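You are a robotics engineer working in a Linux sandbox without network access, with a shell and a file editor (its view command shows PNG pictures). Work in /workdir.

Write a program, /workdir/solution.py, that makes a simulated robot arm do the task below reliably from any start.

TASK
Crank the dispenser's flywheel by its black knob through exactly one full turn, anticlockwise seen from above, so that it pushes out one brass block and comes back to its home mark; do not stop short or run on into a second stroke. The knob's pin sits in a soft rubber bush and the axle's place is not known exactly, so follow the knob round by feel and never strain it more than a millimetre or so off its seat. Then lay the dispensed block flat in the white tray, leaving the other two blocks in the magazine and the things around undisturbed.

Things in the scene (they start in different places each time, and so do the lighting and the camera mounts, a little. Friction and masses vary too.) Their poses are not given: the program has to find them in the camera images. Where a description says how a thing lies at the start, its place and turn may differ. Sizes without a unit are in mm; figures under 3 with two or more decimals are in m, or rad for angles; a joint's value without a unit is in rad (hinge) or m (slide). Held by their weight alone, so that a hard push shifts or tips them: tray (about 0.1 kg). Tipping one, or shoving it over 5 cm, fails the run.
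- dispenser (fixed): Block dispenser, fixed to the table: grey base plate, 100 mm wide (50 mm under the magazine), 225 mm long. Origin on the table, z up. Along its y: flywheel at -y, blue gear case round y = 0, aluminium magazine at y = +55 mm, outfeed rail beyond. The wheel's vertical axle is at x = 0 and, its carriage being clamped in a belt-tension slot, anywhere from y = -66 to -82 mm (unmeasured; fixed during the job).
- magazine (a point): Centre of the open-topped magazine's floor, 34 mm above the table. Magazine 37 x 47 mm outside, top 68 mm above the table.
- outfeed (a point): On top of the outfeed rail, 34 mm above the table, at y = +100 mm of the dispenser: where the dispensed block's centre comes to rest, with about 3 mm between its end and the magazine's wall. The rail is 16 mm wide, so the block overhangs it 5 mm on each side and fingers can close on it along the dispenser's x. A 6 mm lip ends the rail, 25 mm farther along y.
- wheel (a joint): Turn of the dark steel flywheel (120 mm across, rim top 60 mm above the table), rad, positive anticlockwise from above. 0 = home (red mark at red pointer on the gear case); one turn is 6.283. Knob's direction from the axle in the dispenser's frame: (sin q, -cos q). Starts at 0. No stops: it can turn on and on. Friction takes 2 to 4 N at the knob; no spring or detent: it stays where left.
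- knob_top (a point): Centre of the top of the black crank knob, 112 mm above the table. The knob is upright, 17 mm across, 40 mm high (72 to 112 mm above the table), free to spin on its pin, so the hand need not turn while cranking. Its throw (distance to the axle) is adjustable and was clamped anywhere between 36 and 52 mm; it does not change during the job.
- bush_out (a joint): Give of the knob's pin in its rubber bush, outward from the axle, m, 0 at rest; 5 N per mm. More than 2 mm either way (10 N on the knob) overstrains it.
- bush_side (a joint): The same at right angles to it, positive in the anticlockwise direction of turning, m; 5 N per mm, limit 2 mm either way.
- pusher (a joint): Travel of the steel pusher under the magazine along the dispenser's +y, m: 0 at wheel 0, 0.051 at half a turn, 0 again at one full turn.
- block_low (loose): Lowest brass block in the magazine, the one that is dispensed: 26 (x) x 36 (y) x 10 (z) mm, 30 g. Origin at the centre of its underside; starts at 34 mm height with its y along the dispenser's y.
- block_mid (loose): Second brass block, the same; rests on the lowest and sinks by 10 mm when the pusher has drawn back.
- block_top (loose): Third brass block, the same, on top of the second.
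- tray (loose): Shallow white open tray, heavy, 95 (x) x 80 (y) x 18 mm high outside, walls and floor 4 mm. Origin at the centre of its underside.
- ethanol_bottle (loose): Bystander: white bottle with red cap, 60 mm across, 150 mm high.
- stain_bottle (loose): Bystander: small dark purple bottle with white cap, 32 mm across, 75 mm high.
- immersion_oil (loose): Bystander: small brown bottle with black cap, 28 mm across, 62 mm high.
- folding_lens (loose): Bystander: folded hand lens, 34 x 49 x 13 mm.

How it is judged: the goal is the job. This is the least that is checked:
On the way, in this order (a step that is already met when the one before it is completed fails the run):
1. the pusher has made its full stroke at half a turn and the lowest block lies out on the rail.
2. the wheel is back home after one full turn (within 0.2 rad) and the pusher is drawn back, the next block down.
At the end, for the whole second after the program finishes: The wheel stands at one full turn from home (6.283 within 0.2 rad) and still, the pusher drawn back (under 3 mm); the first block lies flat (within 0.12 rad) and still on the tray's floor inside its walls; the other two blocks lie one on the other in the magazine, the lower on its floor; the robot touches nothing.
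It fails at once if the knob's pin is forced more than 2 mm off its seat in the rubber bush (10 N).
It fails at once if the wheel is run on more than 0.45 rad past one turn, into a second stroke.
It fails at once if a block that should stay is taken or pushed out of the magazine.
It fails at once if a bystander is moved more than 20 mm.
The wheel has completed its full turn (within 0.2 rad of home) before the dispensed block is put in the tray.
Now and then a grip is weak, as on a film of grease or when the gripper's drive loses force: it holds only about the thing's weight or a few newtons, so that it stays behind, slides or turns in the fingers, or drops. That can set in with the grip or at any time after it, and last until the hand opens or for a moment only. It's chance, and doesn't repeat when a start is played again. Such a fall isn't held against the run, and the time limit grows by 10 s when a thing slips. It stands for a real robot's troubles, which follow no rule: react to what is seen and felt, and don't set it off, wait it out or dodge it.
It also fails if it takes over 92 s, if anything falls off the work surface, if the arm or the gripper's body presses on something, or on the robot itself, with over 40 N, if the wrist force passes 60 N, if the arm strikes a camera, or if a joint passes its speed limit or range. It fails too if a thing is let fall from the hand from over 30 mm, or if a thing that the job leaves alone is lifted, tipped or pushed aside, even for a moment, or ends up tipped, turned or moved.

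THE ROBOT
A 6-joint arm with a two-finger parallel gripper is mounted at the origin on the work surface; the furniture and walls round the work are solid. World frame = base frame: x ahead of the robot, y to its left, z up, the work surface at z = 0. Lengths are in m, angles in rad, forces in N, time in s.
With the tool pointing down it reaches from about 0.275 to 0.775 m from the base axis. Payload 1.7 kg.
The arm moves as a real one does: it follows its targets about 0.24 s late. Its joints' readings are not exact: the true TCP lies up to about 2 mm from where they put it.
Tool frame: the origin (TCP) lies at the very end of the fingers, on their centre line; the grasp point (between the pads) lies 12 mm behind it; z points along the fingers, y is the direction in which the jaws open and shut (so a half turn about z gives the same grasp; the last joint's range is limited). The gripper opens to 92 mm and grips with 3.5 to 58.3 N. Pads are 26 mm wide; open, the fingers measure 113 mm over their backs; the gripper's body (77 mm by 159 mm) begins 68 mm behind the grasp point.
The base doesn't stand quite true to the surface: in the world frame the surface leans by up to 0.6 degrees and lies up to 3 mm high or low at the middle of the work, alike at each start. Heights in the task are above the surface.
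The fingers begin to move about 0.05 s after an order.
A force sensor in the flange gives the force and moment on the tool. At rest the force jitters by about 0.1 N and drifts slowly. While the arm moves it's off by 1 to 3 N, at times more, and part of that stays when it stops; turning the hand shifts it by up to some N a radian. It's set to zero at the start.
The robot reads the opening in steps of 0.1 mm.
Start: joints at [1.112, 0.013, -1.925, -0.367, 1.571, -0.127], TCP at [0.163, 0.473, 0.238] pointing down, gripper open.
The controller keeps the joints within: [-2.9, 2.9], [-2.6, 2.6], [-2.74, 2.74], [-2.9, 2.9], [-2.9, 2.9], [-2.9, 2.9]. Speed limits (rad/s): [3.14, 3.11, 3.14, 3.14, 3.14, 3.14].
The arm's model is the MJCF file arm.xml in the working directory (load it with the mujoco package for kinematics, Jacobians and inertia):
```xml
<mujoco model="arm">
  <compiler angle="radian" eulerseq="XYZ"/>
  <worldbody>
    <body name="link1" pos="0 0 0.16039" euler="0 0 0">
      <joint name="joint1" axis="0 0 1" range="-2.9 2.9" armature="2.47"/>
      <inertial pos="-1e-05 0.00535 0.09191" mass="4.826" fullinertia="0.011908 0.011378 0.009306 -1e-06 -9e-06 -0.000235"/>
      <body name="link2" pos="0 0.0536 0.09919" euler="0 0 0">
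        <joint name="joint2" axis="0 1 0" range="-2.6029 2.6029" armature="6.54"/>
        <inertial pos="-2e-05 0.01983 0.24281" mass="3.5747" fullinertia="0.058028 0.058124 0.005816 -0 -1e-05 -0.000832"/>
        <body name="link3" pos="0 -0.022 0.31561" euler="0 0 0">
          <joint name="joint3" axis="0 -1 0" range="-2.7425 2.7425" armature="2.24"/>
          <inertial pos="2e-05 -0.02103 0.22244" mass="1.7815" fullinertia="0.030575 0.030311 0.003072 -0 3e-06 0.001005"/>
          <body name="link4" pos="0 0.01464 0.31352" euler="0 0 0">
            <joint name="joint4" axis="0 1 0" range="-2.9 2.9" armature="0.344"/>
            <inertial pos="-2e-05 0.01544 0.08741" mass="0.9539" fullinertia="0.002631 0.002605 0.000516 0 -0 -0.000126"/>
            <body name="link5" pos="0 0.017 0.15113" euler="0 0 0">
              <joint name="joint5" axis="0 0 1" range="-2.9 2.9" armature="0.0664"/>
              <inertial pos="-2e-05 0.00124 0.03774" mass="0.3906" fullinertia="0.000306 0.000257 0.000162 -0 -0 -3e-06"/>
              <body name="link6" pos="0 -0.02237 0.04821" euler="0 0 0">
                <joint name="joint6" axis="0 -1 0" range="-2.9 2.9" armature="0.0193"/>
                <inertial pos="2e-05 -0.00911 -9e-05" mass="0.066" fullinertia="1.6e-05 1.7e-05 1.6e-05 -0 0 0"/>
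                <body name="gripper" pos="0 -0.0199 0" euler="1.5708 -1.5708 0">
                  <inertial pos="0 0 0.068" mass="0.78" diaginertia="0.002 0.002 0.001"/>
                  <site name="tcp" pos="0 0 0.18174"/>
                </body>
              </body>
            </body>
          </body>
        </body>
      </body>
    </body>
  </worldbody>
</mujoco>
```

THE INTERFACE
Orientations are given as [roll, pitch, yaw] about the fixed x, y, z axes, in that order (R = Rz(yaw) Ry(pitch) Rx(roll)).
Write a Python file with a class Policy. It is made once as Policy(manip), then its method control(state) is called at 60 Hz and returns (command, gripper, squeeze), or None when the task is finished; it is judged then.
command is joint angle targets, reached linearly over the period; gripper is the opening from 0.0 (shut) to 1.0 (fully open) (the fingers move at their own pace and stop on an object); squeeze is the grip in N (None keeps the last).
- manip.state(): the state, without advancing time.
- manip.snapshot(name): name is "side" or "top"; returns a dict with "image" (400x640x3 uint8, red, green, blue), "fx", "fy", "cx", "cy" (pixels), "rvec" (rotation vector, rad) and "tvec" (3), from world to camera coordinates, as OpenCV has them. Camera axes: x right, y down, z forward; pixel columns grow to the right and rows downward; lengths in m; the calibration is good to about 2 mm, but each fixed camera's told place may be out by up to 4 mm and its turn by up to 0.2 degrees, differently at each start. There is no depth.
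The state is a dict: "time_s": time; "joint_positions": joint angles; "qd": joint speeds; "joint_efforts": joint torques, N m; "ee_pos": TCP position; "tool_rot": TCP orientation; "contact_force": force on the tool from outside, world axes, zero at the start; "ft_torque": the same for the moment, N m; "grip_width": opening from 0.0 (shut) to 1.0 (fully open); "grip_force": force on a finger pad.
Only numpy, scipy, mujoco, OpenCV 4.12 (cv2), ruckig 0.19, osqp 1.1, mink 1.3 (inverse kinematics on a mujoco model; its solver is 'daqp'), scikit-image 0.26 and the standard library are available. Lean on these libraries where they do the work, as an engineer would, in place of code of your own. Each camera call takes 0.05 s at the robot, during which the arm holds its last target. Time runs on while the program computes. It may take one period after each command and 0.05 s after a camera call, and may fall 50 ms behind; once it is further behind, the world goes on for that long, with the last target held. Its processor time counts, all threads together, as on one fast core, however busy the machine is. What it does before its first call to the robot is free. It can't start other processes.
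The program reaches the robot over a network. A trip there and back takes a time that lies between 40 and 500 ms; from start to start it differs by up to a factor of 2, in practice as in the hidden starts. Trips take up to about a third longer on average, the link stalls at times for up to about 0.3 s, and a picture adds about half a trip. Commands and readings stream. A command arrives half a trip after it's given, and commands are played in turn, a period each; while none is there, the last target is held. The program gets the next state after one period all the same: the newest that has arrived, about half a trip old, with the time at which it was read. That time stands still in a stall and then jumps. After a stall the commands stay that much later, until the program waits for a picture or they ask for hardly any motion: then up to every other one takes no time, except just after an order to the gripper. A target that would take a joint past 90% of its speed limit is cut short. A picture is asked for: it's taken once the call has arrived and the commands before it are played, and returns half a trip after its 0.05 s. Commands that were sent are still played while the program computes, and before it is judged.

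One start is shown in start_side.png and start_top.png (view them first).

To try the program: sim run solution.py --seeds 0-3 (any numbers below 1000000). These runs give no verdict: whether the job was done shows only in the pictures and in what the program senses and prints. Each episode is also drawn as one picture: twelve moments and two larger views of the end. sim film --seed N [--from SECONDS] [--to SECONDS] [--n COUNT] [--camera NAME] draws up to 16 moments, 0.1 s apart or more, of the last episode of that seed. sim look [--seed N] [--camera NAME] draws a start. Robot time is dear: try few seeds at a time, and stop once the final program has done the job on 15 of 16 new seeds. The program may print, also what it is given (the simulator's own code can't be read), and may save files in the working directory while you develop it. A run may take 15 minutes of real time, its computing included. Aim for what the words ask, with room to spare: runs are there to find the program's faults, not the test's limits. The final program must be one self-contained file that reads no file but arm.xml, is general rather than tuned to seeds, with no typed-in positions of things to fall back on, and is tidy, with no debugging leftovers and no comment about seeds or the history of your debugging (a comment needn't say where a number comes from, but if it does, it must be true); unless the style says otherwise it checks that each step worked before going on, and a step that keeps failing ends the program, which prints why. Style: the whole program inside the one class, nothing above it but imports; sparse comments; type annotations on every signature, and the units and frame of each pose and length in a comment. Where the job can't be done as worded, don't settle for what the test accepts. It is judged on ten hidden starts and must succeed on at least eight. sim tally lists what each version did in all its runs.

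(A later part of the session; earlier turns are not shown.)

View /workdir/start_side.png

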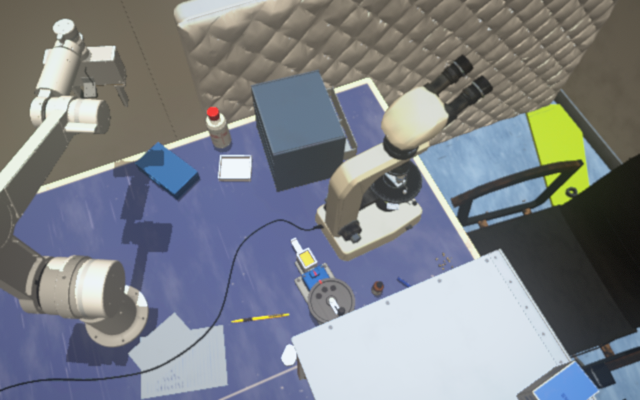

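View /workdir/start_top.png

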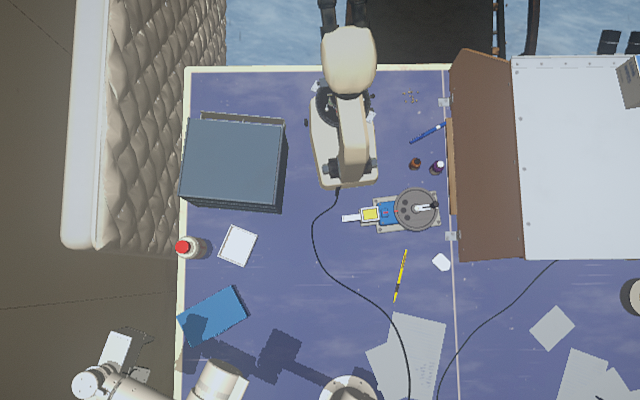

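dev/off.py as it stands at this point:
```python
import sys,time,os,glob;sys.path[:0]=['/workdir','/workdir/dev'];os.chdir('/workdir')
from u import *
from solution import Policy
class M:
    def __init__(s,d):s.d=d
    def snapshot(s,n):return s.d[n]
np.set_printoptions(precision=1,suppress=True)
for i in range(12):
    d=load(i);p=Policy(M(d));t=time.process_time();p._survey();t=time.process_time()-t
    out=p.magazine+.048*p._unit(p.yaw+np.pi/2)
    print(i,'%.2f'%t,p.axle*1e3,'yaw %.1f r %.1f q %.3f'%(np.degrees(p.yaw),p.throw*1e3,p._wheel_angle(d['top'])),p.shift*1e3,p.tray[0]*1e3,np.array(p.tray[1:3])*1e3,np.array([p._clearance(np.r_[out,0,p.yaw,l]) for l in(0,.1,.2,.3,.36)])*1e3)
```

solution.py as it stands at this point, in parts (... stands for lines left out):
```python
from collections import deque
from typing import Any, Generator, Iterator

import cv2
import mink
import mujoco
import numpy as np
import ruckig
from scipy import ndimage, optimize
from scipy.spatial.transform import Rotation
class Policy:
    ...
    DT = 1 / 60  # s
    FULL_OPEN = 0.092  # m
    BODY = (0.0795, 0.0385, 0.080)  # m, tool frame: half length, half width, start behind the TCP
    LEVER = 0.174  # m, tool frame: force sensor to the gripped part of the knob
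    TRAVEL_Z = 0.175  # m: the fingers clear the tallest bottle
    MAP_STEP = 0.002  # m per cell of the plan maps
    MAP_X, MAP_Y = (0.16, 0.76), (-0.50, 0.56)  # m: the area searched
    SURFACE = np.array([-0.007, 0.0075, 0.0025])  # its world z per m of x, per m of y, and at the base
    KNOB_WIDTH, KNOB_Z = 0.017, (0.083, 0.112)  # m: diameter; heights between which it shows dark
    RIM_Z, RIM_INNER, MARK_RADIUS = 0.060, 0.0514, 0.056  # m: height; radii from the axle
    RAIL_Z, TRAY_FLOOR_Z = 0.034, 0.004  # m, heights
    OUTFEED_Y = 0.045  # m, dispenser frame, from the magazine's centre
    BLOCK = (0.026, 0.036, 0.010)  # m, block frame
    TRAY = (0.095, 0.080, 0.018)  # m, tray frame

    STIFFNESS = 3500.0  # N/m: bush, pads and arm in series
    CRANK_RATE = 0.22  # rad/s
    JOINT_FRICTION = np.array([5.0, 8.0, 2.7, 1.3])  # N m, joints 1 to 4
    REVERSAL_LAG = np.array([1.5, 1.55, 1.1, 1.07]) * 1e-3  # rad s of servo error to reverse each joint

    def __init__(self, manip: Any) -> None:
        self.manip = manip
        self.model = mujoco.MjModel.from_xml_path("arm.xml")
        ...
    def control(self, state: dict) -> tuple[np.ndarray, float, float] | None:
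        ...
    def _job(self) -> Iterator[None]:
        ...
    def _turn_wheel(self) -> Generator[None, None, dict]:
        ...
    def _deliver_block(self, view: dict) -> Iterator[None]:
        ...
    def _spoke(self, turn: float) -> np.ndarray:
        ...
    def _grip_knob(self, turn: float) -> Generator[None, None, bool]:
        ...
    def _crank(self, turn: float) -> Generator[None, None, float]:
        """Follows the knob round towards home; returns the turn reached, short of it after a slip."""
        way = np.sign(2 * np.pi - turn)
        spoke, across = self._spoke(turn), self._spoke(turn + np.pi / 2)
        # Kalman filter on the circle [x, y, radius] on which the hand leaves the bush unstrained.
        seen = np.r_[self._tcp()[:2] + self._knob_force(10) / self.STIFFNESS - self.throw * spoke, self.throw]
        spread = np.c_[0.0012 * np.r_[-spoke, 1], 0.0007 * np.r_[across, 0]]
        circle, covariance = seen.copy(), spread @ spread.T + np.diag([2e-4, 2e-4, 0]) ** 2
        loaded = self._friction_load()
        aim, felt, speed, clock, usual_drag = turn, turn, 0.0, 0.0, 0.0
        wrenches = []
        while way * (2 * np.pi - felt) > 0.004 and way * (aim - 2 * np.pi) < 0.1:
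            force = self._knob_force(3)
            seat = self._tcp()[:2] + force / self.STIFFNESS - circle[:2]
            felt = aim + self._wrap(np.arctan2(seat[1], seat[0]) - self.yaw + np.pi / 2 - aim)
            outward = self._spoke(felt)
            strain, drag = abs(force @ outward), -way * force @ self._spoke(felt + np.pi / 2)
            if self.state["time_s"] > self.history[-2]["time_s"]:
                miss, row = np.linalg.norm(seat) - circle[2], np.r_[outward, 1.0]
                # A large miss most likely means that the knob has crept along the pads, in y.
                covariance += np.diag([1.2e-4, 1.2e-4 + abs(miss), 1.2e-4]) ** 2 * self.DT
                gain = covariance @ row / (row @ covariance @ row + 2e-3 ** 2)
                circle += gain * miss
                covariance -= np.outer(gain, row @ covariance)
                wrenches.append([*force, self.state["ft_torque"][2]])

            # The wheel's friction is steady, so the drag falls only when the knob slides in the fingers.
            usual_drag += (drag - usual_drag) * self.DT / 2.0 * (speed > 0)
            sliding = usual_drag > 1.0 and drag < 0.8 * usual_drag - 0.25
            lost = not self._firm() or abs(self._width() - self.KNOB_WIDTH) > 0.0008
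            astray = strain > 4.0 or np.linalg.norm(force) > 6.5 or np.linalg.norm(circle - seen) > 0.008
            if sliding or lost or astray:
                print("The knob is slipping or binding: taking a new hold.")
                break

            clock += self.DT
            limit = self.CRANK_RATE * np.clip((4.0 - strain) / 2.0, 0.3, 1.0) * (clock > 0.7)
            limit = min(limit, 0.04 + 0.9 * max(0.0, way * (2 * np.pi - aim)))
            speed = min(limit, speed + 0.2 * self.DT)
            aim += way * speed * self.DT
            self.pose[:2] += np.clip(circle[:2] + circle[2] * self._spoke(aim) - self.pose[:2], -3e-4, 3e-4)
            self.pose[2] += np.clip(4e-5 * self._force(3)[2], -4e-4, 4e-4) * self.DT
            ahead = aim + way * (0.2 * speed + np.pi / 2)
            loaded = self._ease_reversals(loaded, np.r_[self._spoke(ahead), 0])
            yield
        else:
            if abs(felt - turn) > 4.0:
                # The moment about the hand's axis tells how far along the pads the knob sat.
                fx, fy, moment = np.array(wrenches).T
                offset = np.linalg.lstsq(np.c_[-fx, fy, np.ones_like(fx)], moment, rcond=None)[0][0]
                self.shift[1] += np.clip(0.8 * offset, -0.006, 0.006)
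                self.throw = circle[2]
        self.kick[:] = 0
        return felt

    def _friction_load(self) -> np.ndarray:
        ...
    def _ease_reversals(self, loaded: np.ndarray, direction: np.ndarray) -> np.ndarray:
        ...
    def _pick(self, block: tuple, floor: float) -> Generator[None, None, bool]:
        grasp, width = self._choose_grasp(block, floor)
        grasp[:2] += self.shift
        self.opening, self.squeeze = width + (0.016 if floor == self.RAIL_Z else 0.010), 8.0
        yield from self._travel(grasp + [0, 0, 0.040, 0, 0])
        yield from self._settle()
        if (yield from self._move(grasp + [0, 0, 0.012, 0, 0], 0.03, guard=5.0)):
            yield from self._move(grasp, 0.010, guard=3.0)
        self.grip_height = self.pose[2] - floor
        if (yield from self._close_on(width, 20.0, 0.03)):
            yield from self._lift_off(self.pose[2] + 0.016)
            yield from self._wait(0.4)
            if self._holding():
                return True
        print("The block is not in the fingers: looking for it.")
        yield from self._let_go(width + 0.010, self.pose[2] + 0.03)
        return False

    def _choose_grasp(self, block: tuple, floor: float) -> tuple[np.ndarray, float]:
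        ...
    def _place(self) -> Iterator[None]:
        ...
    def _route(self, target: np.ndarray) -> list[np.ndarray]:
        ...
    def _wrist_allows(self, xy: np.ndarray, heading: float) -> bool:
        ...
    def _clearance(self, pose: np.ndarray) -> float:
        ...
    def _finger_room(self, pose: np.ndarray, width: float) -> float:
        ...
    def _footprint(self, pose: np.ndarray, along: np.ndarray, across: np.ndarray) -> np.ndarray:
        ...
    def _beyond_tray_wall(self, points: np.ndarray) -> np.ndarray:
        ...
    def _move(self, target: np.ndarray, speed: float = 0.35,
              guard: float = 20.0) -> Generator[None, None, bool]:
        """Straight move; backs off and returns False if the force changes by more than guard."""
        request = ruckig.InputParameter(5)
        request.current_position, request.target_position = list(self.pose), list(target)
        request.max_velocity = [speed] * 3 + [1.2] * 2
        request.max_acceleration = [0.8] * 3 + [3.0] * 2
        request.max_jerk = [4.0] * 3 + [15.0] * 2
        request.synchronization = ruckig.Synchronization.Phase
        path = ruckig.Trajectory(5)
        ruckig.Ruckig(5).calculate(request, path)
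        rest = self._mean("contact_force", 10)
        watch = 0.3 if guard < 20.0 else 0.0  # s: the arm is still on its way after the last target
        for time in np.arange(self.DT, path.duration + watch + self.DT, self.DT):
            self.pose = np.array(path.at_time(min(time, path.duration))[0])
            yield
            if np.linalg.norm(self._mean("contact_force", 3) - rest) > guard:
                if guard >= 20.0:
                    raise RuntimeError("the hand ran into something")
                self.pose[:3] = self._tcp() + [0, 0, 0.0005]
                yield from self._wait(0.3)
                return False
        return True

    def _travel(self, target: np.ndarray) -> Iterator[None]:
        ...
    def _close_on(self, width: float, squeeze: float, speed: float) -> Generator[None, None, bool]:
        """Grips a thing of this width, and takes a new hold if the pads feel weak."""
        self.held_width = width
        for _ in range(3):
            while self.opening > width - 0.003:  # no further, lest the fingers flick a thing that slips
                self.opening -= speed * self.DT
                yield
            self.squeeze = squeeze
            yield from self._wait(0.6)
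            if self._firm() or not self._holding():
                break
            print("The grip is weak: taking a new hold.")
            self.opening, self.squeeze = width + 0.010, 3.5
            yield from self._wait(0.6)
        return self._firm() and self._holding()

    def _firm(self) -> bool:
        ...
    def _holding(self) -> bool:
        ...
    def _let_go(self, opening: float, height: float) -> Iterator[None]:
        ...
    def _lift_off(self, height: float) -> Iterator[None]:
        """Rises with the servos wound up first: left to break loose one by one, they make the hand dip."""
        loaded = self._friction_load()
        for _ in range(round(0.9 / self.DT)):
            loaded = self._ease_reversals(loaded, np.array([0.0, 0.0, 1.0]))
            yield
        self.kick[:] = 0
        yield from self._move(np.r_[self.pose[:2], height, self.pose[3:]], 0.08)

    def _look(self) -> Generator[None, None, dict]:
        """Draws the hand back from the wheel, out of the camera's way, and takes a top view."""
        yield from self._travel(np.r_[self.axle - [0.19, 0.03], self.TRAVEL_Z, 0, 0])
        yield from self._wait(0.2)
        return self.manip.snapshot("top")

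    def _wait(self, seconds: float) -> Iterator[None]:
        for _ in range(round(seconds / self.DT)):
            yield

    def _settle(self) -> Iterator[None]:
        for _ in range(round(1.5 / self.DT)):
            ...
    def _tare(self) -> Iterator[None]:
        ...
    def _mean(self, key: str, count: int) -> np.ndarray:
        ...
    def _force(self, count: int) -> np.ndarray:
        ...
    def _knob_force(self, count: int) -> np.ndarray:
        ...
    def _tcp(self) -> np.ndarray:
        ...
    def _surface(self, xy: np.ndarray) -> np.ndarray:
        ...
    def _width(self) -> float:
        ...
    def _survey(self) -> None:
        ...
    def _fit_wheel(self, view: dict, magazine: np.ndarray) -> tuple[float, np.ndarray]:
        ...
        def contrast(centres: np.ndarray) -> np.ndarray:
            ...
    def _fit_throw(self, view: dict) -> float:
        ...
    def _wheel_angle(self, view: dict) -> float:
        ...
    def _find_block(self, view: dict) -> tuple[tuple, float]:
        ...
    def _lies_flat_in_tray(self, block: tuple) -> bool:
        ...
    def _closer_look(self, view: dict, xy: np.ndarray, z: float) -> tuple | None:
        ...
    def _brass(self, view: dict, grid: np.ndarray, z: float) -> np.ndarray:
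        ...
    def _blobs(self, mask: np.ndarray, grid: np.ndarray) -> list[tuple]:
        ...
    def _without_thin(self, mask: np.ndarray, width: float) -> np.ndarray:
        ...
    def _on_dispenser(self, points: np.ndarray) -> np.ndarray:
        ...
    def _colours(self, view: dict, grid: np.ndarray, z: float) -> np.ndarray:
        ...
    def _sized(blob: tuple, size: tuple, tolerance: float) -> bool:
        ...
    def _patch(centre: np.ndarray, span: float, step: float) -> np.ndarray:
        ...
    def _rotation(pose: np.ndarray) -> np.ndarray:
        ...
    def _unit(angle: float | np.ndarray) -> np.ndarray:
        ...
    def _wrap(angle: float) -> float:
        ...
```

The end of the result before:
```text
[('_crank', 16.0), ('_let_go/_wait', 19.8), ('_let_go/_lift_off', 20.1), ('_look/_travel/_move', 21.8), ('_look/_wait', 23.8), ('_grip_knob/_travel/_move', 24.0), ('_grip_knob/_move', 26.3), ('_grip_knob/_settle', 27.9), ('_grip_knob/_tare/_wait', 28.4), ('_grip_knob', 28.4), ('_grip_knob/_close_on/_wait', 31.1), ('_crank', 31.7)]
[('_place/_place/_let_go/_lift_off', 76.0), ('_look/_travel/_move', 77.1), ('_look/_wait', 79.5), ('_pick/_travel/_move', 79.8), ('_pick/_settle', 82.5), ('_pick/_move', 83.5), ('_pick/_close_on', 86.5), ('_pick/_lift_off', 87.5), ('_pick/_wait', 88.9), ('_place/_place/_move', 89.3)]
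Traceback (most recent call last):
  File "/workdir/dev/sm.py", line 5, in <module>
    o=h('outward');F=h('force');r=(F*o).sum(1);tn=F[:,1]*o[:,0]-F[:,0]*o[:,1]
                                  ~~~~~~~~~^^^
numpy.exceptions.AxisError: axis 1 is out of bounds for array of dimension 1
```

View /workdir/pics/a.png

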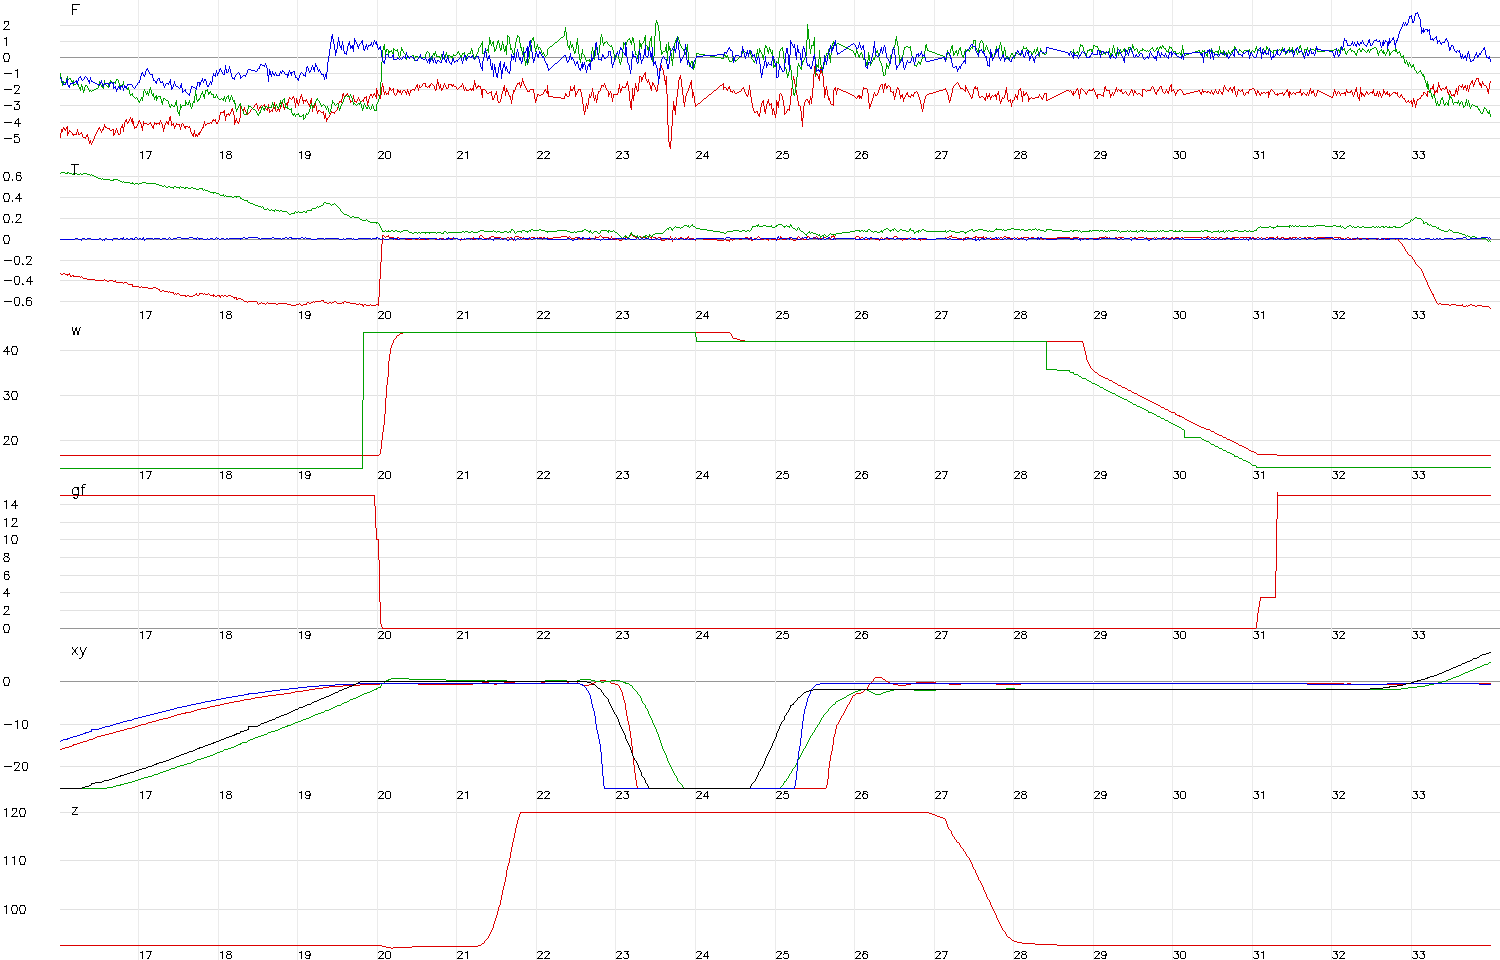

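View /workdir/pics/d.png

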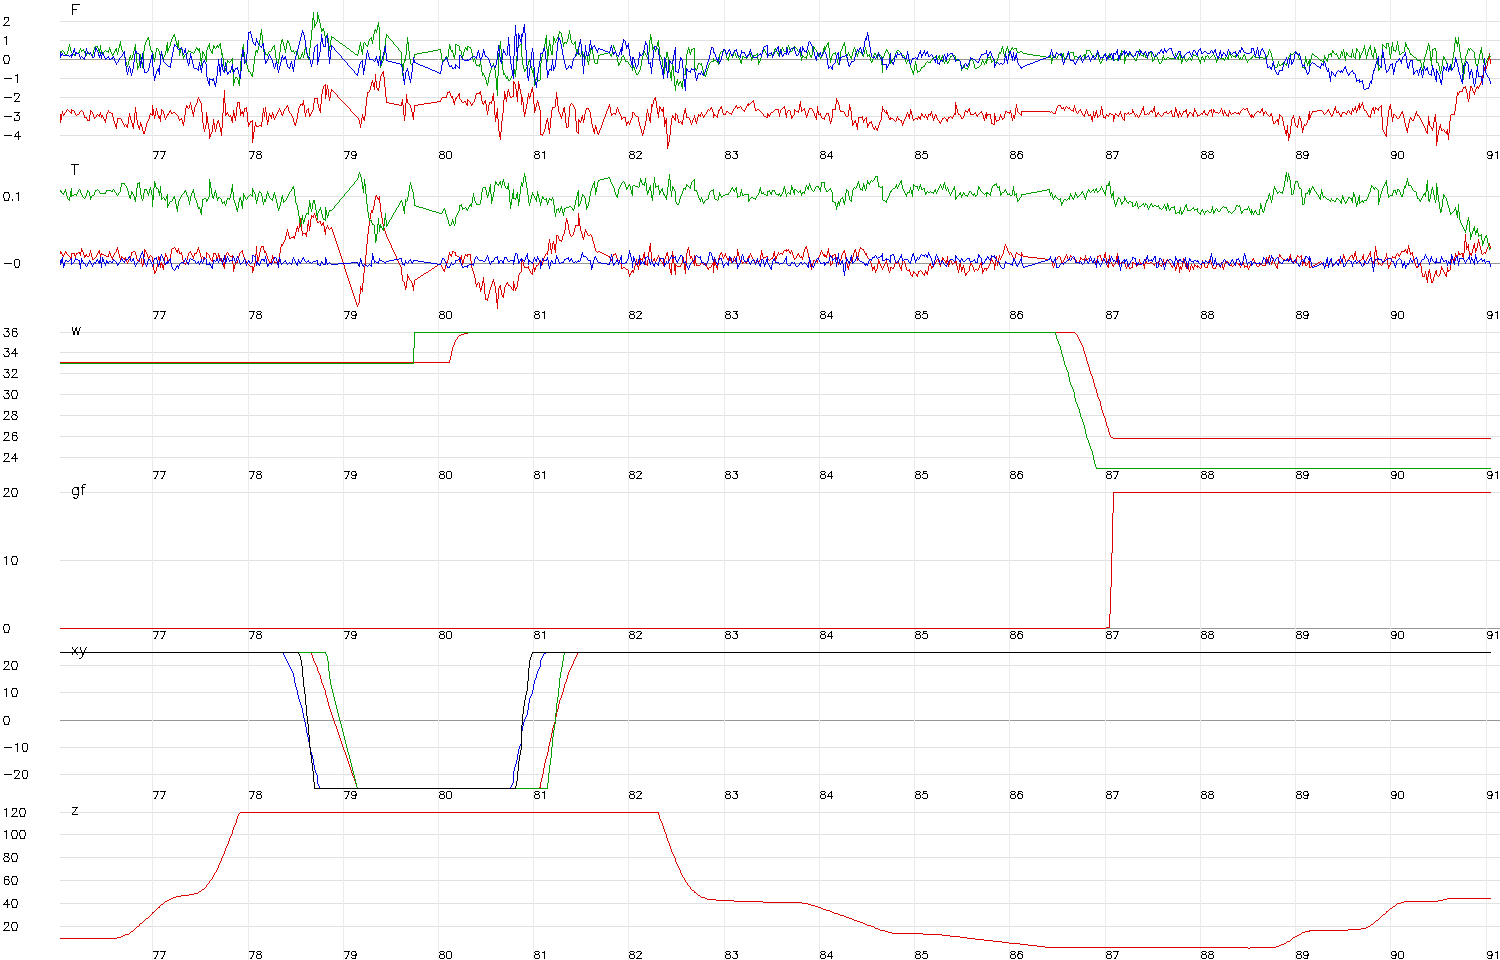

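```bash
cd /workdir; python - <<'E'
s=open('solution.py').read()
def rep(a,b):
    global s
    assert s.count(a)==1,(a,s.count(a)); s=s.replace(a,b)
def span(a,b,new):
    global s
    i=s.index(a);j=s.index(b,i);s=s[:i]+new+s[j:]
rep('''              guard: float = 20.0) -> Generator[None, None, bool]:
        """Straight move; backs off and returns False if the force changes by more than guard."""''','''              guard: float | None = None) -> Generator[None, None, bool]:
        """Straight move; stops and returns False if the hand is pushed up by more than guard (N)."""''')
span("        watch = 0.3 if","        return True\n\n    def _travel",'''        watch = 0.3 if guard else 0.0  # s: the arm is still on its way after the last target
        for time in np.arange(self.DT, path.duration + watch + self.DT, self.DT):
            self.pose = np.array(path.at_time(min(time, path.duration))[0])
            yield
            force = self._mean("contact_force", 3) - rest
            if guard and force[2] > guard:
                self.pose[:3] = self._tcp() + [0, 0, 0.0005]
                yield from self._wait(0.3)
                return False
            if np.linalg.norm(force) > 20.0:
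                raise RuntimeError("the hand ran into something")
''')
rep('''            yield from self._wait(0.6)
            if self._firm() or''','''            yield from self._wait(1.0, self._firm)
            yield from self._wait(0.3)
            if self._firm() or''')
span("    def _wait(","    def _tare",'''    def _wait(self, seconds: float, until: Callable[[], bool] | None = None) -> Iterator[None]:
        for _ in range(round(seconds / self.DT)):
            yield
            if until and until():
                return

    def _settle(self) -> Iterator[None]:
        yield from self._wait(1.5, lambda: np.linalg.norm(self._tcp() - self.pose[:3]) < 2e-4)

''')
rep("import Any, Generator","import Any, Callable, Generator")
rep("CRANK_RATE = 0.22","CRANK_RATE = 0.23")
rep('''        self.kick[:] = 0
        return felt
''','''        self.kick[:] = 0
        print(f"The knob was loaded with at most {peak:.1f} N.")
        return felt
''')
rep("aim, felt, speed, clock, usual_drag = turn, turn, 0.0, 0.0, 0.0","aim, felt = turn, turn  # rad: the turn commanded and the turn measured\n        speed, clock, usual_drag, peak = 0.0, 0.0, 0.0, 0.0")
rep('''            if self.state["time_s"] > self.history''','''            peak = max(peak, np.linalg.norm(force))
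            if self.state["time_s"] > self.history''')
rep("astray = strain > 4.0 or np.linalg.norm(force) > 6.5 or","astray = strain > 4.0 or peak > 6.5 or")
open('solution.py','w').write(s)
E
cat solution.py; awk 'length>116' solution.py; python dev/off.py | cut -c1-90 | head -3
```

```text
from collections import deque
from typing import Any, Callable, Generator, Iterator

import cv2
import mink
import mujoco
import numpy as np
import ruckig
from scipy import ndimage, optimize
from scipy.spatial.transform import Rotation


class Policy:
    """Cranks the dispenser through one turn by feel, then lays the block in the tray.

    Units are m, rad, N and s, and positions are in the world frame, unless noted.
    Heights (z) are above the work surface, which leans a little in the world frame.
    A hand pose is [x, y, z, heading, lean]: the TCP, the heading of the jaw axis from world x,
    and the tilt of the hand's body from upright, away from that heading.
    A view is a camera snapshot. A blob is (centre xy, long side, short side, heading of the short side).
    """

    DT = 1 / 60  # s
    FULL_OPEN = 0.092  # m
    BODY = (0.0795, 0.0385, 0.080)  # m, tool frame: half length, half width, start behind the TCP
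    LEVER = 0.174  # m, tool frame: force sensor to the gripped part of the knob
    TRAVEL_Z = 0.175  # m: the fingers clear the tallest bottle
    MAP_STEP = 0.002  # m per cell of the plan maps
    MAP_X, MAP_Y = (0.16, 0.76), (-0.50, 0.56)  # m: the area searched
    SURFACE = np.array([-0.007, 0.0075, 0.0025])  # its world z per m of x, per m of y, and at the base

    KNOB_WIDTH, KNOB_Z = 0.017, (0.083, 0.112)  # m: diameter; heights between which it shows dark
    RIM_Z, RIM_INNER, MARK_RADIUS = 0.060, 0.0514, 0.056  # m: height; radii from the axle
    RAIL_Z, TRAY_FLOOR_Z = 0.034, 0.004  # m, heights
    OUTFEED_Y = 0.045  # m, dispenser frame, from the magazine's centre
    BLOCK = (0.026, 0.036, 0.010)  # m, block frame
    TRAY = (0.095, 0.080, 0.018)  # m, tray frame

    STIFFNESS = 3500.0  # N/m: bush, pads and arm in series
    CRANK_RATE = 0.23  # rad/s
    JOINT_FRICTION = np.array([5.0, 8.0, 2.7, 1.3])  # N m, joints 1 to 4
    REVERSAL_LAG = np.array([1.5, 1.55, 1.1, 1.07]) * 1e-3  # rad s of servo error to reverse each joint

    def __init__(self, manip: Any) -> None:
        self.manip = manip
        self.model = mujoco.MjModel.from_xml_path("arm.xml")
        self.arm = mink.Configuration(self.model)
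        self.tcp_task = mink.FrameTask("tcp", "site", position_cost=1.0, orientation_cost=1.0)
        self.history: deque[dict] = deque(maxlen=60)
        self.pose = np.zeros(5)  # commanded hand pose
        self.kick = np.zeros(6)  # rad, added to the joint targets
        self.opening = self.FULL_OPEN  # m
        self.squeeze = 10.0  # N
        self.map_xy = np.stack(np.meshgrid(np.arange(*self.MAP_X, self.MAP_STEP),
                                           np.arange(*self.MAP_Y, self.MAP_STEP), indexing="ij"), -1)
        self.state: dict = {}
        self.force_zero, self.moment_zero = np.zeros(3), np.zeros(3)  # N, N m; world axes
        self.held_width, self.grip_height = 0.0, 0.0  # m: across the jaws; of the TCP over the block's underside

        # Found by _survey.
        self.axle, self.magazine = np.zeros(2), np.zeros(2)  # m, world xy as the top camera places them
        self.shift = np.zeros(2)  # m, world xy: from the top camera's places to the arm's
        self.yaw, self.throw = 0.0, 0.0  # rad, of the dispenser's x from world x; m
        self.tray: tuple = ()  # blob
        self.free_space = np.zeros(self.map_xy.shape[:2])  # m from each map cell to the clutter
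        self.brass_at_start = np.zeros(self.map_xy.shape[:2], bool)
        self.steps = self._job()

    def control(self, state: dict) -> tuple[np.ndarray, float, float] | None:
        self.state = state
        self.history.append(state)
        try:
            next(self.steps)
        except StopIteration:
            return None
        self.tcp_task.set_target(mink.SE3.from_rotation_and_translation(
            mink.SO3.from_matrix(self._rotation(self.pose)),
            self.pose[:3] + [0, 0, self._surface(self.pose[:2])]))
        for _ in range(2):
            self.arm.integrate_inplace(mink.solve_ik(self.arm, [self.tcp_task], 1.0, "daqp", 1e-9), 1.0)
        return self.arm.q + self.kick, self.opening / self.FULL_OPEN, self.squeeze

    # The job

    def _job(self) -> Iterator[None]:
        self.arm.update(self.state["joint_positions"])
        self.pose = np.r_[self._tcp(), self.state["tool_rot"][2] - np.pi / 2, 0.0]
        try:
            self._survey()
            view = yield from self._turn_wheel()
            yield from self._deliver_block(view)
            print("Done: the wheel is home after one turn and the block lies in the tray.")
        except RuntimeError as error:
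            print(f"Stopped: {error}.")

    def _turn_wheel(self) -> Generator[None, None, dict]:
        """Returns the top view that shows the wheel back home."""
        turn = 0.0
        for _ in range(4):
            if (yield from self._grip_knob(turn)):
                turn = yield from self._crank(turn)
            yield from self._let_go(0.044, self.KNOB_Z[1] + 0.025)
            view = yield from self._look()
            turn += self._wrap(self._wheel_angle(view) - turn)
            print(f"The wheel stands at {turn:.3f} rad.")
            if abs(turn - 2 * np.pi) < 0.1:
                return view
        raise RuntimeError("the wheel could not be brought round to its home mark")

    def _deliver_block(self, view: dict) -> Iterator[None]:
        block, floor = self._find_block(view)
        for _ in range(3):
            if (yield from self._pick(block, floor)):
                yield from self._place()
            view = yield from self._look()
            block, floor = self._find_block(view)
            if self._lies_flat_in_tray(block):
                if self._closer_look(view, self.magazine, self.RAIL_Z + 2 * self.BLOCK[2]) is None:
                    raise RuntimeError("no block is to be seen in the magazine")
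                return
        raise RuntimeError("the block could not be laid in the tray")

    # Cranking

    def _spoke(self, turn: float) -> np.ndarray:
        """Unit vector from the axle to the knob."""
        return self._unit(self.yaw + turn - np.pi / 2)

    def _grip_knob(self, turn: float) -> Generator[None, None, bool]:
        # Jaws along world x keep the hand's narrow side to the bench's side wall.
        knob = self.axle + self.shift + self.throw * self._spoke(turn)
        self.opening, self.squeeze = 0.042, 3.5
        yield from self._travel(np.r_[knob, self.KNOB_Z[1] + 0.02, 0, 0])
        if not (yield from self._move(np.r_[knob, self.KNOB_Z[1] - 0.017, 0, 0], 0.035, guard=6.0)):
            return False
        yield from self._settle()

        # Close until one finger touches, then centre the hand so that gripping does not shove the knob.
        yield from self._tare()
        self.opening = 0.036
        push = 0.0
        while self.opening > self.KNOB_WIDTH - 0.003 and abs(push) < 0.7:
            self.opening -= 0.009 * self.DT
            yield
            push = self._knob_force(2)[0]
        gap = (self._width() - self.KNOB_WIDTH) / 2
        if abs(push) >= 0.7 and gap > 0.0002:
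            offset = np.sign(push) * (gap + abs(push) / self.STIFFNESS)
            self.opening = self._width() + 0.001
            self.shift[0] += offset
            yield from self._move(self.pose + [offset, 0, 0, 0, 0], 0.02)
            yield from self._settle()
        return (yield from self._close_on(self.KNOB_WIDTH, 15.0, 0.015))

    def _crank(self, turn: float) -> Generator[None, None, float]:
        """Follows the knob round towards home; returns the turn reached, short of it after a slip."""
        way = np.sign(2 * np.pi - turn)
        spoke, across = self._spoke(turn), self._spoke(turn + np.pi / 2)
        # Kalman filter on the circle [x, y, radius] on which the hand leaves the bush unstrained.
        seen = np.r_[self._tcp()[:2] + self._knob_force(10) / self.STIFFNESS - self.throw * spoke, self.throw]
        spread = np.c_[0.0012 * np.r_[-spoke, 1], 0.0007 * np.r_[across, 0]]
        circle, covariance = seen.copy(), spread @ spread.T + np.diag([2e-4, 2e-4, 0]) ** 2
        loaded = self._friction_load()
        aim, felt = turn, turn  # rad: the turn commanded and the turn measured
        speed, clock, usual_drag, peak = 0.0, 0.0, 0.0, 0.0
        wrenches = []
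        while way * (2 * np.pi - felt) > 0.004 and way * (aim - 2 * np.pi) < 0.1:
            force = self._knob_force(3)
            seat = self._tcp()[:2] + force / self.STIFFNESS - circle[:2]
            felt = aim + self._wrap(np.arctan2(seat[1], seat[0]) - self.yaw + np.pi / 2 - aim)
            outward = self._spoke(felt)
            strain, drag = abs(force @ outward), -way * force @ self._spoke(felt + np.pi / 2)
            peak = max(peak, np.linalg.norm(force))
            if self.state["time_s"] > self.history[-2]["time_s"]:
                miss, row = np.linalg.norm(seat) - circle[2], np.r_[outward, 1.0]
                # A large miss most likely means that the knob has crept along the pads, in y.
                covariance += np.diag([1.2e-4, 1.2e-4 + abs(miss), 1.2e-4]) ** 2 * self.DT
                gain = covariance @ row / (row @ covariance @ row + 2e-3 ** 2)
                circle += gain * miss
                covariance -= np.outer(gain, row @ covariance)
                wrenches.append([*force, self.state["ft_torque"][2]])

            # The wheel's friction is steady, so the drag falls only when the knob slides in the fingers.
            usual_drag += (drag - usual_drag) * self.DT / 2.0 * (speed > 0)
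            sliding = usual_drag > 1.0 and drag < 0.8 * usual_drag - 0.25
            lost = not self._firm() or abs(self._width() - self.KNOB_WIDTH) > 0.0008
            astray = strain > 4.0 or peak > 6.5 or np.linalg.norm(circle - seen) > 0.008
            if sliding or lost or astray:
                print("The knob is slipping or binding: taking a new hold.")
                break

            clock += self.DT
            limit = self.CRANK_RATE * np.clip((4.0 - strain) / 2.0, 0.3, 1.0) * (clock > 0.7)
            limit = min(limit, 0.04 + 0.9 * max(0.0, way * (2 * np.pi - aim)))
            speed = min(limit, speed + 0.2 * self.DT)
            aim += way * speed * self.DT
            self.pose[:2] += np.clip(circle[:2] + circle[2] * self._spoke(aim) - self.pose[:2], -3e-4, 3e-4)
            self.pose[2] += np.clip(4e-5 * self._force(3)[2], -4e-4, 4e-4) * self.DT
            ahead = aim + way * (0.2 * speed + np.pi / 2)
            loaded = self._ease_reversals(loaded, np.r_[self._spoke(ahead), 0])
            yield
        else:
            if abs(felt - turn) > 4.0:
                # The moment about the hand's axis tells how far along the pads the knob sat.
                fx, fy, moment = np.array(wrenches).T
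                offset = np.linalg.lstsq(np.c_[-fx, fy, np.ones_like(fx)], moment, rcond=None)[0][0]
                self.shift[1] += np.clip(0.8 * offset, -0.006, 0.006)
                self.throw = circle[2]
        self.kick[:] = 0
        print(f"The knob was loaded with at most {peak:.1f} N.")
        return felt

    def _friction_load(self) -> np.ndarray:
        """How far, from -1 to 1, each of the first four servos already pushes against its friction."""
        mujoco.mj_forward(self.model, self.arm.data)
        torque = self._mean("joint_efforts", 10) - self.arm.data.qfrc_bias
        return np.clip(torque[:4] / self.JOINT_FRICTION, -1, 1)

    def _ease_reversals(self, loaded: np.ndarray, direction: np.ndarray) -> np.ndarray:
        """Winds up the servo of a joint about to reverse, which would otherwise stick and bend the path."""
        jacobian = np.zeros((6, 6))
        mujoco.mj_jacSite(self.model, self.arm.data, jacobian[:3], jacobian[3:], self.model.site("tcp").id)
        wanted = np.sign(np.linalg.solve(jacobian, np.r_[direction, 0, 0, 0])[:4])
        rate = np.clip((wanted - loaded) / 0.2, -2.3, 2.3)
        self.kick[:4] = rate * self.REVERSAL_LAG / 2
        return loaded + rate * self.DT

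    # Moving the block

    def _pick(self, block: tuple, floor: float) -> Generator[None, None, bool]:
        grasp, width = self._choose_grasp(block, floor)
        grasp[:2] += self.shift
        self.opening, self.squeeze = width + (0.016 if floor == self.RAIL_Z else 0.010), 8.0
        yield from self._travel(grasp + [0, 0, 0.040, 0, 0])
        yield from self._settle()
        if (yield from self._move(grasp + [0, 0, 0.012, 0, 0], 0.03, guard=5.0)):
            yield from self._move(grasp, 0.010, guard=3.0)
        self.grip_height = self.pose[2] - floor
        if (yield from self._close_on(width, 20.0, 0.03)):
            yield from self._lift_off(self.pose[2] + 0.016)
            yield from self._wait(0.4)
            if self._holding():
                return True
        print("The block is not in the fingers: looking for it.")
        yield from self._let_go(width + 0.010, self.pose[2] + 0.03)
        return False

    def _choose_grasp(self, block: tuple, floor: float) -> tuple[np.ndarray, float]:
        """A hand pose, leaning no more than the clutter demands, and the block's width across the jaws."""
        centre, _, _, heading = block
        on_rail = floor == self.RAIL_Z
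        if on_rail:
            centre = centre + 0.003 * self._unit(self.yaw + np.pi / 2)  # keeps the pads off the magazine
        grasps = []
        for quarter in range(-4, 4, 2 if on_rail else 1):
            jaws, width = heading + quarter * np.pi / 2, self.BLOCK[quarter % 2]
            if not self._wrist_allows(centre, jaws):
                continue
            for aside in (0.0,) if on_rail else (0.0, -0.005, 0.005):
                for lean in np.arange(0, 0.4, 0.04):
                    pose = np.r_[centre + aside * self._unit(jaws + np.pi / 2), floor + 0.001, jaws, lean]
                    room = min(self._clearance(pose), -0.002) + min(self._finger_room(pose, width), 0.004)
                    cost = 0.002 * lean + 0.0002 * abs(jaws) + 0.05 * (width + abs(aside))
                    grasps.append((room - cost, pose, width))
        _, pose, width = max(grasps, key=lambda grasp: grasp[0])
        if self._clearance(pose) < -0.012:
            raise RuntimeError("there is no room for the hand where the block lies")
        return pose, width

    def _place(self) -> Iterator[None]:
        poses = [np.r_[self.tray[0], self.TRAY_FLOOR_Z, heading, 0]
                 for heading in np.arange(-np.pi, np.pi, 0.05) if self._wrist_allows(self.tray[0], heading)]
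        target = max(poses, key=lambda p: min(self._clearance(p), 0.025) - 0.004 * abs(p[3] - self.pose[3])
                     + 0.5 * self._finger_room(p, self.held_width))
        for waypoint in self._route(target):
            yield from self._move(waypoint + np.r_[self.shift, 0, 0, 0], 0.2)
            if not self._holding():
                print("The block has dropped: looking for it.")
                return
        target[:2] += self.shift
        if (yield from self._move(target + [0, 0, self.grip_height + 0.015, 0, 0], 0.05, guard=6.0)):
< truncated lines 282-337 >
...arameter(5)
        request.current_position, request.target_position = list(self.pose), list(target)
        request.max_velocity = [speed] * 3 + [1.2] * 2
        request.max_acceleration = [0.8] * 3 + [3.0] * 2
        request.max_jerk = [4.0] * 3 + [15.0] * 2
        request.synchronization = ruckig.Synchronization.Phase
        path = ruckig.Trajectory(5)
        ruckig.Ruckig(5).calculate(request, path)
        rest = self._mean("contact_force", 10)
        watch = 0.3 if guard else 0.0  # s: the arm is still on its way after the last target
        for time in np.arange(self.DT, path.duration + watch + self.DT, self.DT):
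            self.pose = np.array(path.at_time(min(time, path.duration))[0])
            yield
            force = self._mean("contact_force", 3) - rest
            if guard and force[2] > guard:
                self.pose[:3] = self._tcp() + [0, 0, 0.0005]
                yield from self._wait(0.3)
                return False
            if np.linalg.norm(force) > 20.0:
                raise RuntimeError("the hand ran into something")
        return True

    def _travel(self, target: np.ndarray) -> Iterator[None]:
        height = max(self.pose[2], self.TRAVEL_Z)
        yield from self._move(np.r_[self.pose[:2], height, self.pose[3:]])
        yield from self._move(np.r_[target[:2], height, target[3:]])
        yield from self._move(target)

    def _close_on(self, width: float, squeeze: float, speed: float) -> Generator[None, None, bool]:
        """Grips a thing of this width, and takes a new hold if the pads feel weak."""
        self.held_width = width
        for _ in range(3):
            while self.opening > width - 0.003:  # no further, lest the fingers flick a thing that slips
                self.opening -= speed * self.DT
                yield
            self.squeeze = squeeze
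            yield from self._wait(1.0, self._firm)
            yield from self._wait(0.3)
            if self._firm() or not self._holding():
                break
            print("The grip is weak: taking a new hold.")
            self.opening, self.squeeze = width + 0.010, 3.5
            yield from self._wait(0.6)
        return self._firm() and self._holding()

    def _firm(self) -> bool:
        return self._mean("grip_force", 3) > 0.5 * self.squeeze

    def _holding(self) -> bool:
        return -0.0015 < self._width() - self.held_width < 0.003

    def _let_go(self, opening: float, height: float) -> Iterator[None]:
        self.opening, self.squeeze = opening, 10.0
        yield from self._wait(0.3)
        yield from self._lift_off(height)

    def _lift_off(self, height: float) -> Iterator[None]:
        """Rises with the servos wound up first: left to break loose one by one, they make the hand dip."""
        loaded = self._friction_load()
        for _ in range(round(0.9 / self.DT)):
            loaded = self._ease_reversals(loaded, np.array([0.0, 0.0, 1.0]))
            yield
        self.kick[:] = 0
        yield from self._move(np.r_[self.pose[:2], height, self.pose[3:]], 0.08)

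    def _look(self) -> Generator[None, None, dict]:
        """Draws the hand back from the wheel, out of the camera's way, and takes a top view."""
        yield from self._travel(np.r_[self.axle - [0.19, 0.03], self.TRAVEL_Z, 0, 0])
        yield from self._wait(0.2)
        return self.manip.snapshot("top")

    def _wait(self, seconds: float, until: Callable[[], bool] | None = None) -> Iterator[None]:
        for _ in range(round(seconds / self.DT)):
            yield
            if until and until():
                return

    def _settle(self) -> Iterator[None]:
        yield from self._wait(1.5, lambda: np.linalg.norm(self._tcp() - self.pose[:3]) < 2e-4)

    def _tare(self) -> Iterator[None]:
        yield from self._wait(0.25)
        self.force_zero, self.moment_zero = self._mean("contact_force", 12), self._mean("ft_torque", 12)

    def _mean(self, key: str, count: int) -> np.ndarray:
        return np.mean([state[key] for state in list(self.history)[-count:]], axis=0)

    def _force(self, count: int) -> np.ndarray:
        return self._mean("contact_force", count) - self.force_zero

    def _knob_force(self, count: int) -> np.ndarray:
        """Level force on the upright hand, taken from the moment, which motion disturbs far less."""
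        moment = self._mean("ft_torque", count) - self.moment_zero
        return np.array([-moment[1], moment[0]]) / self.LEVER

    def _tcp(self) -> np.ndarray:
        position = self.state["ee_pos"]
        return position - [0, 0, self._surface(position[:2])]

    def _surface(self, xy: np.ndarray) -> np.ndarray:
        return xy @ self.SURFACE[:2] + self.SURFACE[2]

    def _width(self) -> float:
        return self.state["grip_width"] * self.FULL_OPEN

    # Vision

    def _survey(self) -> None:
        """Finds the dispenser, the tray and the clutter, all as the top camera places them."""
        top, side = self.manip.snapshot("top"), self.manip.snapshot("side")
        stack_z = self.RAIL_Z + 3 * self.BLOCK[2]
        fits = [(*self._fit_wheel(top, blob[0]), blob[0])
                for blob in self._blobs(self._brass(top, self.map_xy, stack_z), self.map_xy)
                if self._sized(blob, self.BLOCK, 0.008)]
        if not fits or max(fit[0] for fit in fits) < 0.08:
            raise RuntimeError("the dispenser was not found")
        _, self.axle, magazine = max(fits, key=lambda fit: fit[0])
        self.magazine = self._closer_look(top, magazine, stack_z)[0]
        along = self.magazine - self.axle
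        self.yaw = np.arctan2(along[1], along[0]) - np.pi / 2
        self.throw = self._fit_throw(top)
        self.brass_at_start = ndimage.binary_dilation(self._brass(top, self.map_xy, self.BLOCK[2]), iterations=3)
        # The two cameras' errors are averaged at first; touching the knob corrects the rest.
        second = self._closer_look(side, self.magazine, stack_z)
        self.shift = np.zeros(2) if second is None else (second[0] - self.magazine) / 2

        colour = cv2.GaussianBlur(self._colours(top, self.map_xy, self.TRAY[2] / 2), (0, 0), 1.0)
        tint = colour / (colour.sum(-1, keepdims=True) + 1)
        tint -= np.median(tint, (0, 1))
        things = (tint[..., 1] > 0.016) | (tint[..., 2] < -0.045)
        trays = [blob for blob in self._blobs(self._without_thin(things, 0.044), self.map_xy)
                 if self._sized(blob, self.TRAY, 0.013)]
        if not trays:
            raise RuntimeError("the tray was not found")
        self.tray = max(trays, key=lambda blob: self._colours(top, blob[0][None, None], 0.0).sum())

        x, y = np.moveaxis(self._on_dispenser(self.map_xy), -1, 0)
        dispenser = ((np.abs(x) < 0.035) & (y < 0.09) | (np.abs(x) < 0.06) & (y < -0.01)) & (y > -0.1)
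        clutter = self._without_thin(things & ~dispenser & (self._beyond_tray_wall(self.map_xy) > 0.008), 0.016)
        self.free_space = self.MAP_STEP * (ndimage.distance_transform_edt(~clutter)
                                           - ndimage.distance_transform_edt(clutter))

    def _fit_wheel(self, view: dict, magazine: np.ndarray) -> tuple[float, np.ndarray]:
        """Contrast and centre of the dark line inside the wheel's rim, sought beyond the blue gear case."""
        patch = self._patch(magazine, 0.07, 0.002)
        colour = self._colours(view, patch, 0.05)
        blue = (colour[..., 1] - colour[..., 0]) / (colour.sum(-1) + 1) > 0.1
        if blue.sum() < 100:
            return 0.0, magazine
        towards = patch[blue].mean(0) - magazine
        guess = magazine + 0.129 * towards / np.linalg.norm(towards)
        radii = self.RIM_INNER + np.array([-0.0035, 0.0, 0.0035])
        rings = radii[:, None, None] * self._unit(np.linspace(0, 2 * np.pi, 90, endpoint=False))

        def contrast(centres: np.ndarray) -> np.ndarray:
            inner, line, outer = (self._colours(view, centres[:, None] + ring, self.RIM_Z).mean(-1)
                                  for ring in rings)
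            return np.clip((np.minimum(inner, outer) - line) / (line + 10), -0.1, 0.4).mean(-1)

        centre = guess
        for span, step in ((0.022, 0.0015), (0.0016, 0.0002)):
            centres = self._patch(centre, span, step).reshape(-1, 2)
            scores = contrast(centres)
            centre = centres[scores.argmax()]
        return scores.max(), centre

    def _fit_throw(self, view: dict) -> float:
        """The throw at which the knob's outline is darkest inside against its outside."""
        camera = -Rotation.from_rotvec(view["rvec"]).inv().apply(view["tvec"])
        throws = np.arange(0.033, 0.055, 0.0001)
        tops = self.axle + throws[:, None] * self._spoke(0.0)
        feet = camera[:2] + (tops - camera[:2]) * (camera[2] - self.KNOB_Z[1]) / (camera[2] - self.KNOB_Z[0])
        normals = self._unit(np.linspace(0, 2 * np.pi, 48, endpoint=False))
        outline = np.where(((tops - feet) @ normals.T > 0)[..., None], tops[:, None], feet[:, None])
        inside, outside = (self._colours(view, outline + (self.KNOB_WIDTH / 2 + edge) * normals,
                                         self.KNOB_Z[1]).max(-1) for edge in (-0.0018, 0.0012))
        score = ndimage.gaussian_filter1d(((outside - inside) / (outside + inside + 40)).mean(-1), 4)
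        if score.max() < 0.08:
            raise RuntimeError("the knob was not found")
        return throws[score.argmax()]

    def _wheel_angle(self, view: dict) -> float:
        """Turn of the wheel, modulo a full turn, from the red mark opposite the knob."""
        turns = np.linspace(-np.pi, np.pi, 720, endpoint=False)
        radii = self.MARK_RADIUS + np.array([-0.002, 0.0, 0.002])
        colour = self._colours(view, self.axle - radii[:, None, None] * self._spoke(turns), self.RIM_Z)
        red = ndimage.gaussian_filter1d((colour[..., 0] - colour[..., 1]).mean(0), 4, mode="wrap")
        if red.max() - np.median(red) < 25:
            raise RuntimeError("the wheel's red mark is not to be seen")
        return turns[red.argmax()]

    def _find_block(self, view: dict) -> tuple[tuple, float]:
        """The dispensed block's blob and the height of what it lies on."""
        top_z = self.RAIL_Z + self.BLOCK[2]
        outfeed = self.magazine + self.OUTFEED_Y * self._unit(self.yaw + np.pi / 2)
        block = self._closer_look(view, outfeed, top_z)
        if block is not None and abs(self._on_dispenser(block[0])[0]) < 0.009:
            skew = self._wrap(2 * (block[3] - self.yaw)) / 2
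            return (*block[:3], self.yaw + (skew if abs(skew) > 0.12 else 0.0)), self.RAIL_Z
        fresh = self._brass(view, self.map_xy, self.BLOCK[2]) & ~self.brass_at_start
        for centre, long, _, _ in sorted(self._blobs(fresh, self.map_xy), key=lambda blob: -blob[2]):
            floor = self.TRAY_FLOOR_Z if self._beyond_tray_wall(centre) < 0 else 0.0
            block = self._closer_look(view, centre, floor + self.BLOCK[2])
            if block is not None and 0.02 < long < 0.05:
                return block, floor
        raise RuntimeError("the dispensed block is not to be seen")

    def _lies_flat_in_tray(self, block: tuple) -> bool:
        centre, long, short, heading = block
        corners = [centre + a * short * self._unit(heading) + b * long * self._unit(heading + np.pi / 2)
                   for a in (-0.5, 0.5) for b in (-0.5, 0.5)]
        return self._sized(block, self.BLOCK, 0.005) and self._beyond_tray_wall(np.array(corners)).max() < -0.002

    def _closer_look(self, view: dict, xy: np.ndarray, z: float) -> tuple | None:
        """The brass blob at height z within 18 mm of xy, finely sampled."""
        patch = self._patch(xy, 0.045, 0.0006)
        blobs = [blob for blob in self._blobs(self._brass(view, patch, z), patch) if blob[2] > 0.007]
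        return max((b for b in blobs if np.linalg.norm(b[0] - xy) < 0.018), key=lambda b: b[2], default=None)

    def _brass(self, view: dict, grid: np.ndarray, z: float) -> np.ndarray:
        colour = self._colours(view, grid, z)
        return (colour[..., :2].min(-1) - colour[..., 2]) / (colour.sum(-1) + 1) > 0.1

    def _blobs(self, mask: np.ndarray, grid: np.ndarray) -> list[tuple]:
        blobs = []
        labels, _ = ndimage.label(mask)
        for label, box in enumerate(ndimage.find_objects(labels), 1):
            points = grid[box][labels[box] == label]
            if len(points) >= 20:
                _, (a, b), degrees = cv2.minAreaRect(points.astype(np.float32))
                heading = np.radians(degrees) + (np.pi / 2 if a > b else 0.0)
                blobs.append((points.mean(0), max(a, b), min(a, b), self._wrap(2 * heading) / 2))
        return blobs

    def _without_thin(self, mask: np.ndarray, width: float) -> np.ndarray:
        disc = cv2.getStructuringElement(cv2.MORPH_ELLIPSE, (round(width / self.MAP_STEP) | 1,) * 2)
        return cv2.morphologyEx(mask.astype(np.uint8), cv2.MORPH_OPEN, disc) > 0

    def _on_dispenser(self, points: np.ndarray) -> np.ndarray:
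        """World xy to the dispenser's axes, with the origin at the magazine's centre."""
        return (points - self.magazine) @ np.c_[self._unit(self.yaw), self._unit(self.yaw + np.pi / 2)]

    def _colours(self, view: dict, grid: np.ndarray, z: float) -> np.ndarray:
        """RGB seen at each xy of a 2-D grid of points at height z."""
        rotation = Rotation.from_rotvec(view["rvec"]).as_matrix()
        points = np.dstack([grid, z + self._surface(grid)]) @ rotation.T + view["tvec"]
        pixels = points[..., :2] / points[..., 2:] * [view["fx"], view["fy"]] + [view["cx"], view["cy"]]
        return cv2.remap(view["image"], pixels.astype(np.float32), None, cv2.INTER_CUBIC).astype(np.float32)

    @staticmethod
    def _sized(blob: tuple, size: tuple, tolerance: float) -> bool:
        return abs(blob[1] - max(size[:2])) < tolerance and abs(blob[2] - min(size[:2])) < tolerance

    @staticmethod
    def _patch(centre: np.ndarray, span: float, step: float) -> np.ndarray:
        offsets = np.arange(-span, span + step / 2, step)
        return centre + np.stack(np.meshgrid(offsets, offsets, indexing="ij"), -1)

    @staticmethod
    def _rotation(pose: np.ndarray) -> np.ndarray:
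        pointing_down = np.array([[0.0, 1.0, 0.0], [1.0, 0.0, 0.0], [0.0, 0.0, -1.0]])
        return Rotation.from_euler("ZY", [pose[3], -pose[4]]).as_matrix() @ pointing_down

    @staticmethod
    def _unit(angle: float | np.ndarray) -> np.ndarray:
        return np.stack([np.cos(angle), np.sin(angle)], -1)

    @staticmethod
    def _wrap(angle: float) -> float:
        return (angle + np.pi) % (2 * np.pi) - np.pi
0 0.13 [ 471.5 -187.5] yaw -11.3 r 36.4 q 0.000 [-2.9  1.1] [440.  163.4] [98.3 83.7] [-5.
1 0.13 [ 524.9 -183.3] yaw 10.1 r 47.5 q 0.000 [ 2.  -3.7] [378.6 254.4] [97.5 82.3] [ 8.8
2 0.13 [ 457.2 -174.5] yaw 1.8 r 36.3 q 0.000 [0.5 0.6] [424.8 223.9] [99.  83.1] [49.9 58
```

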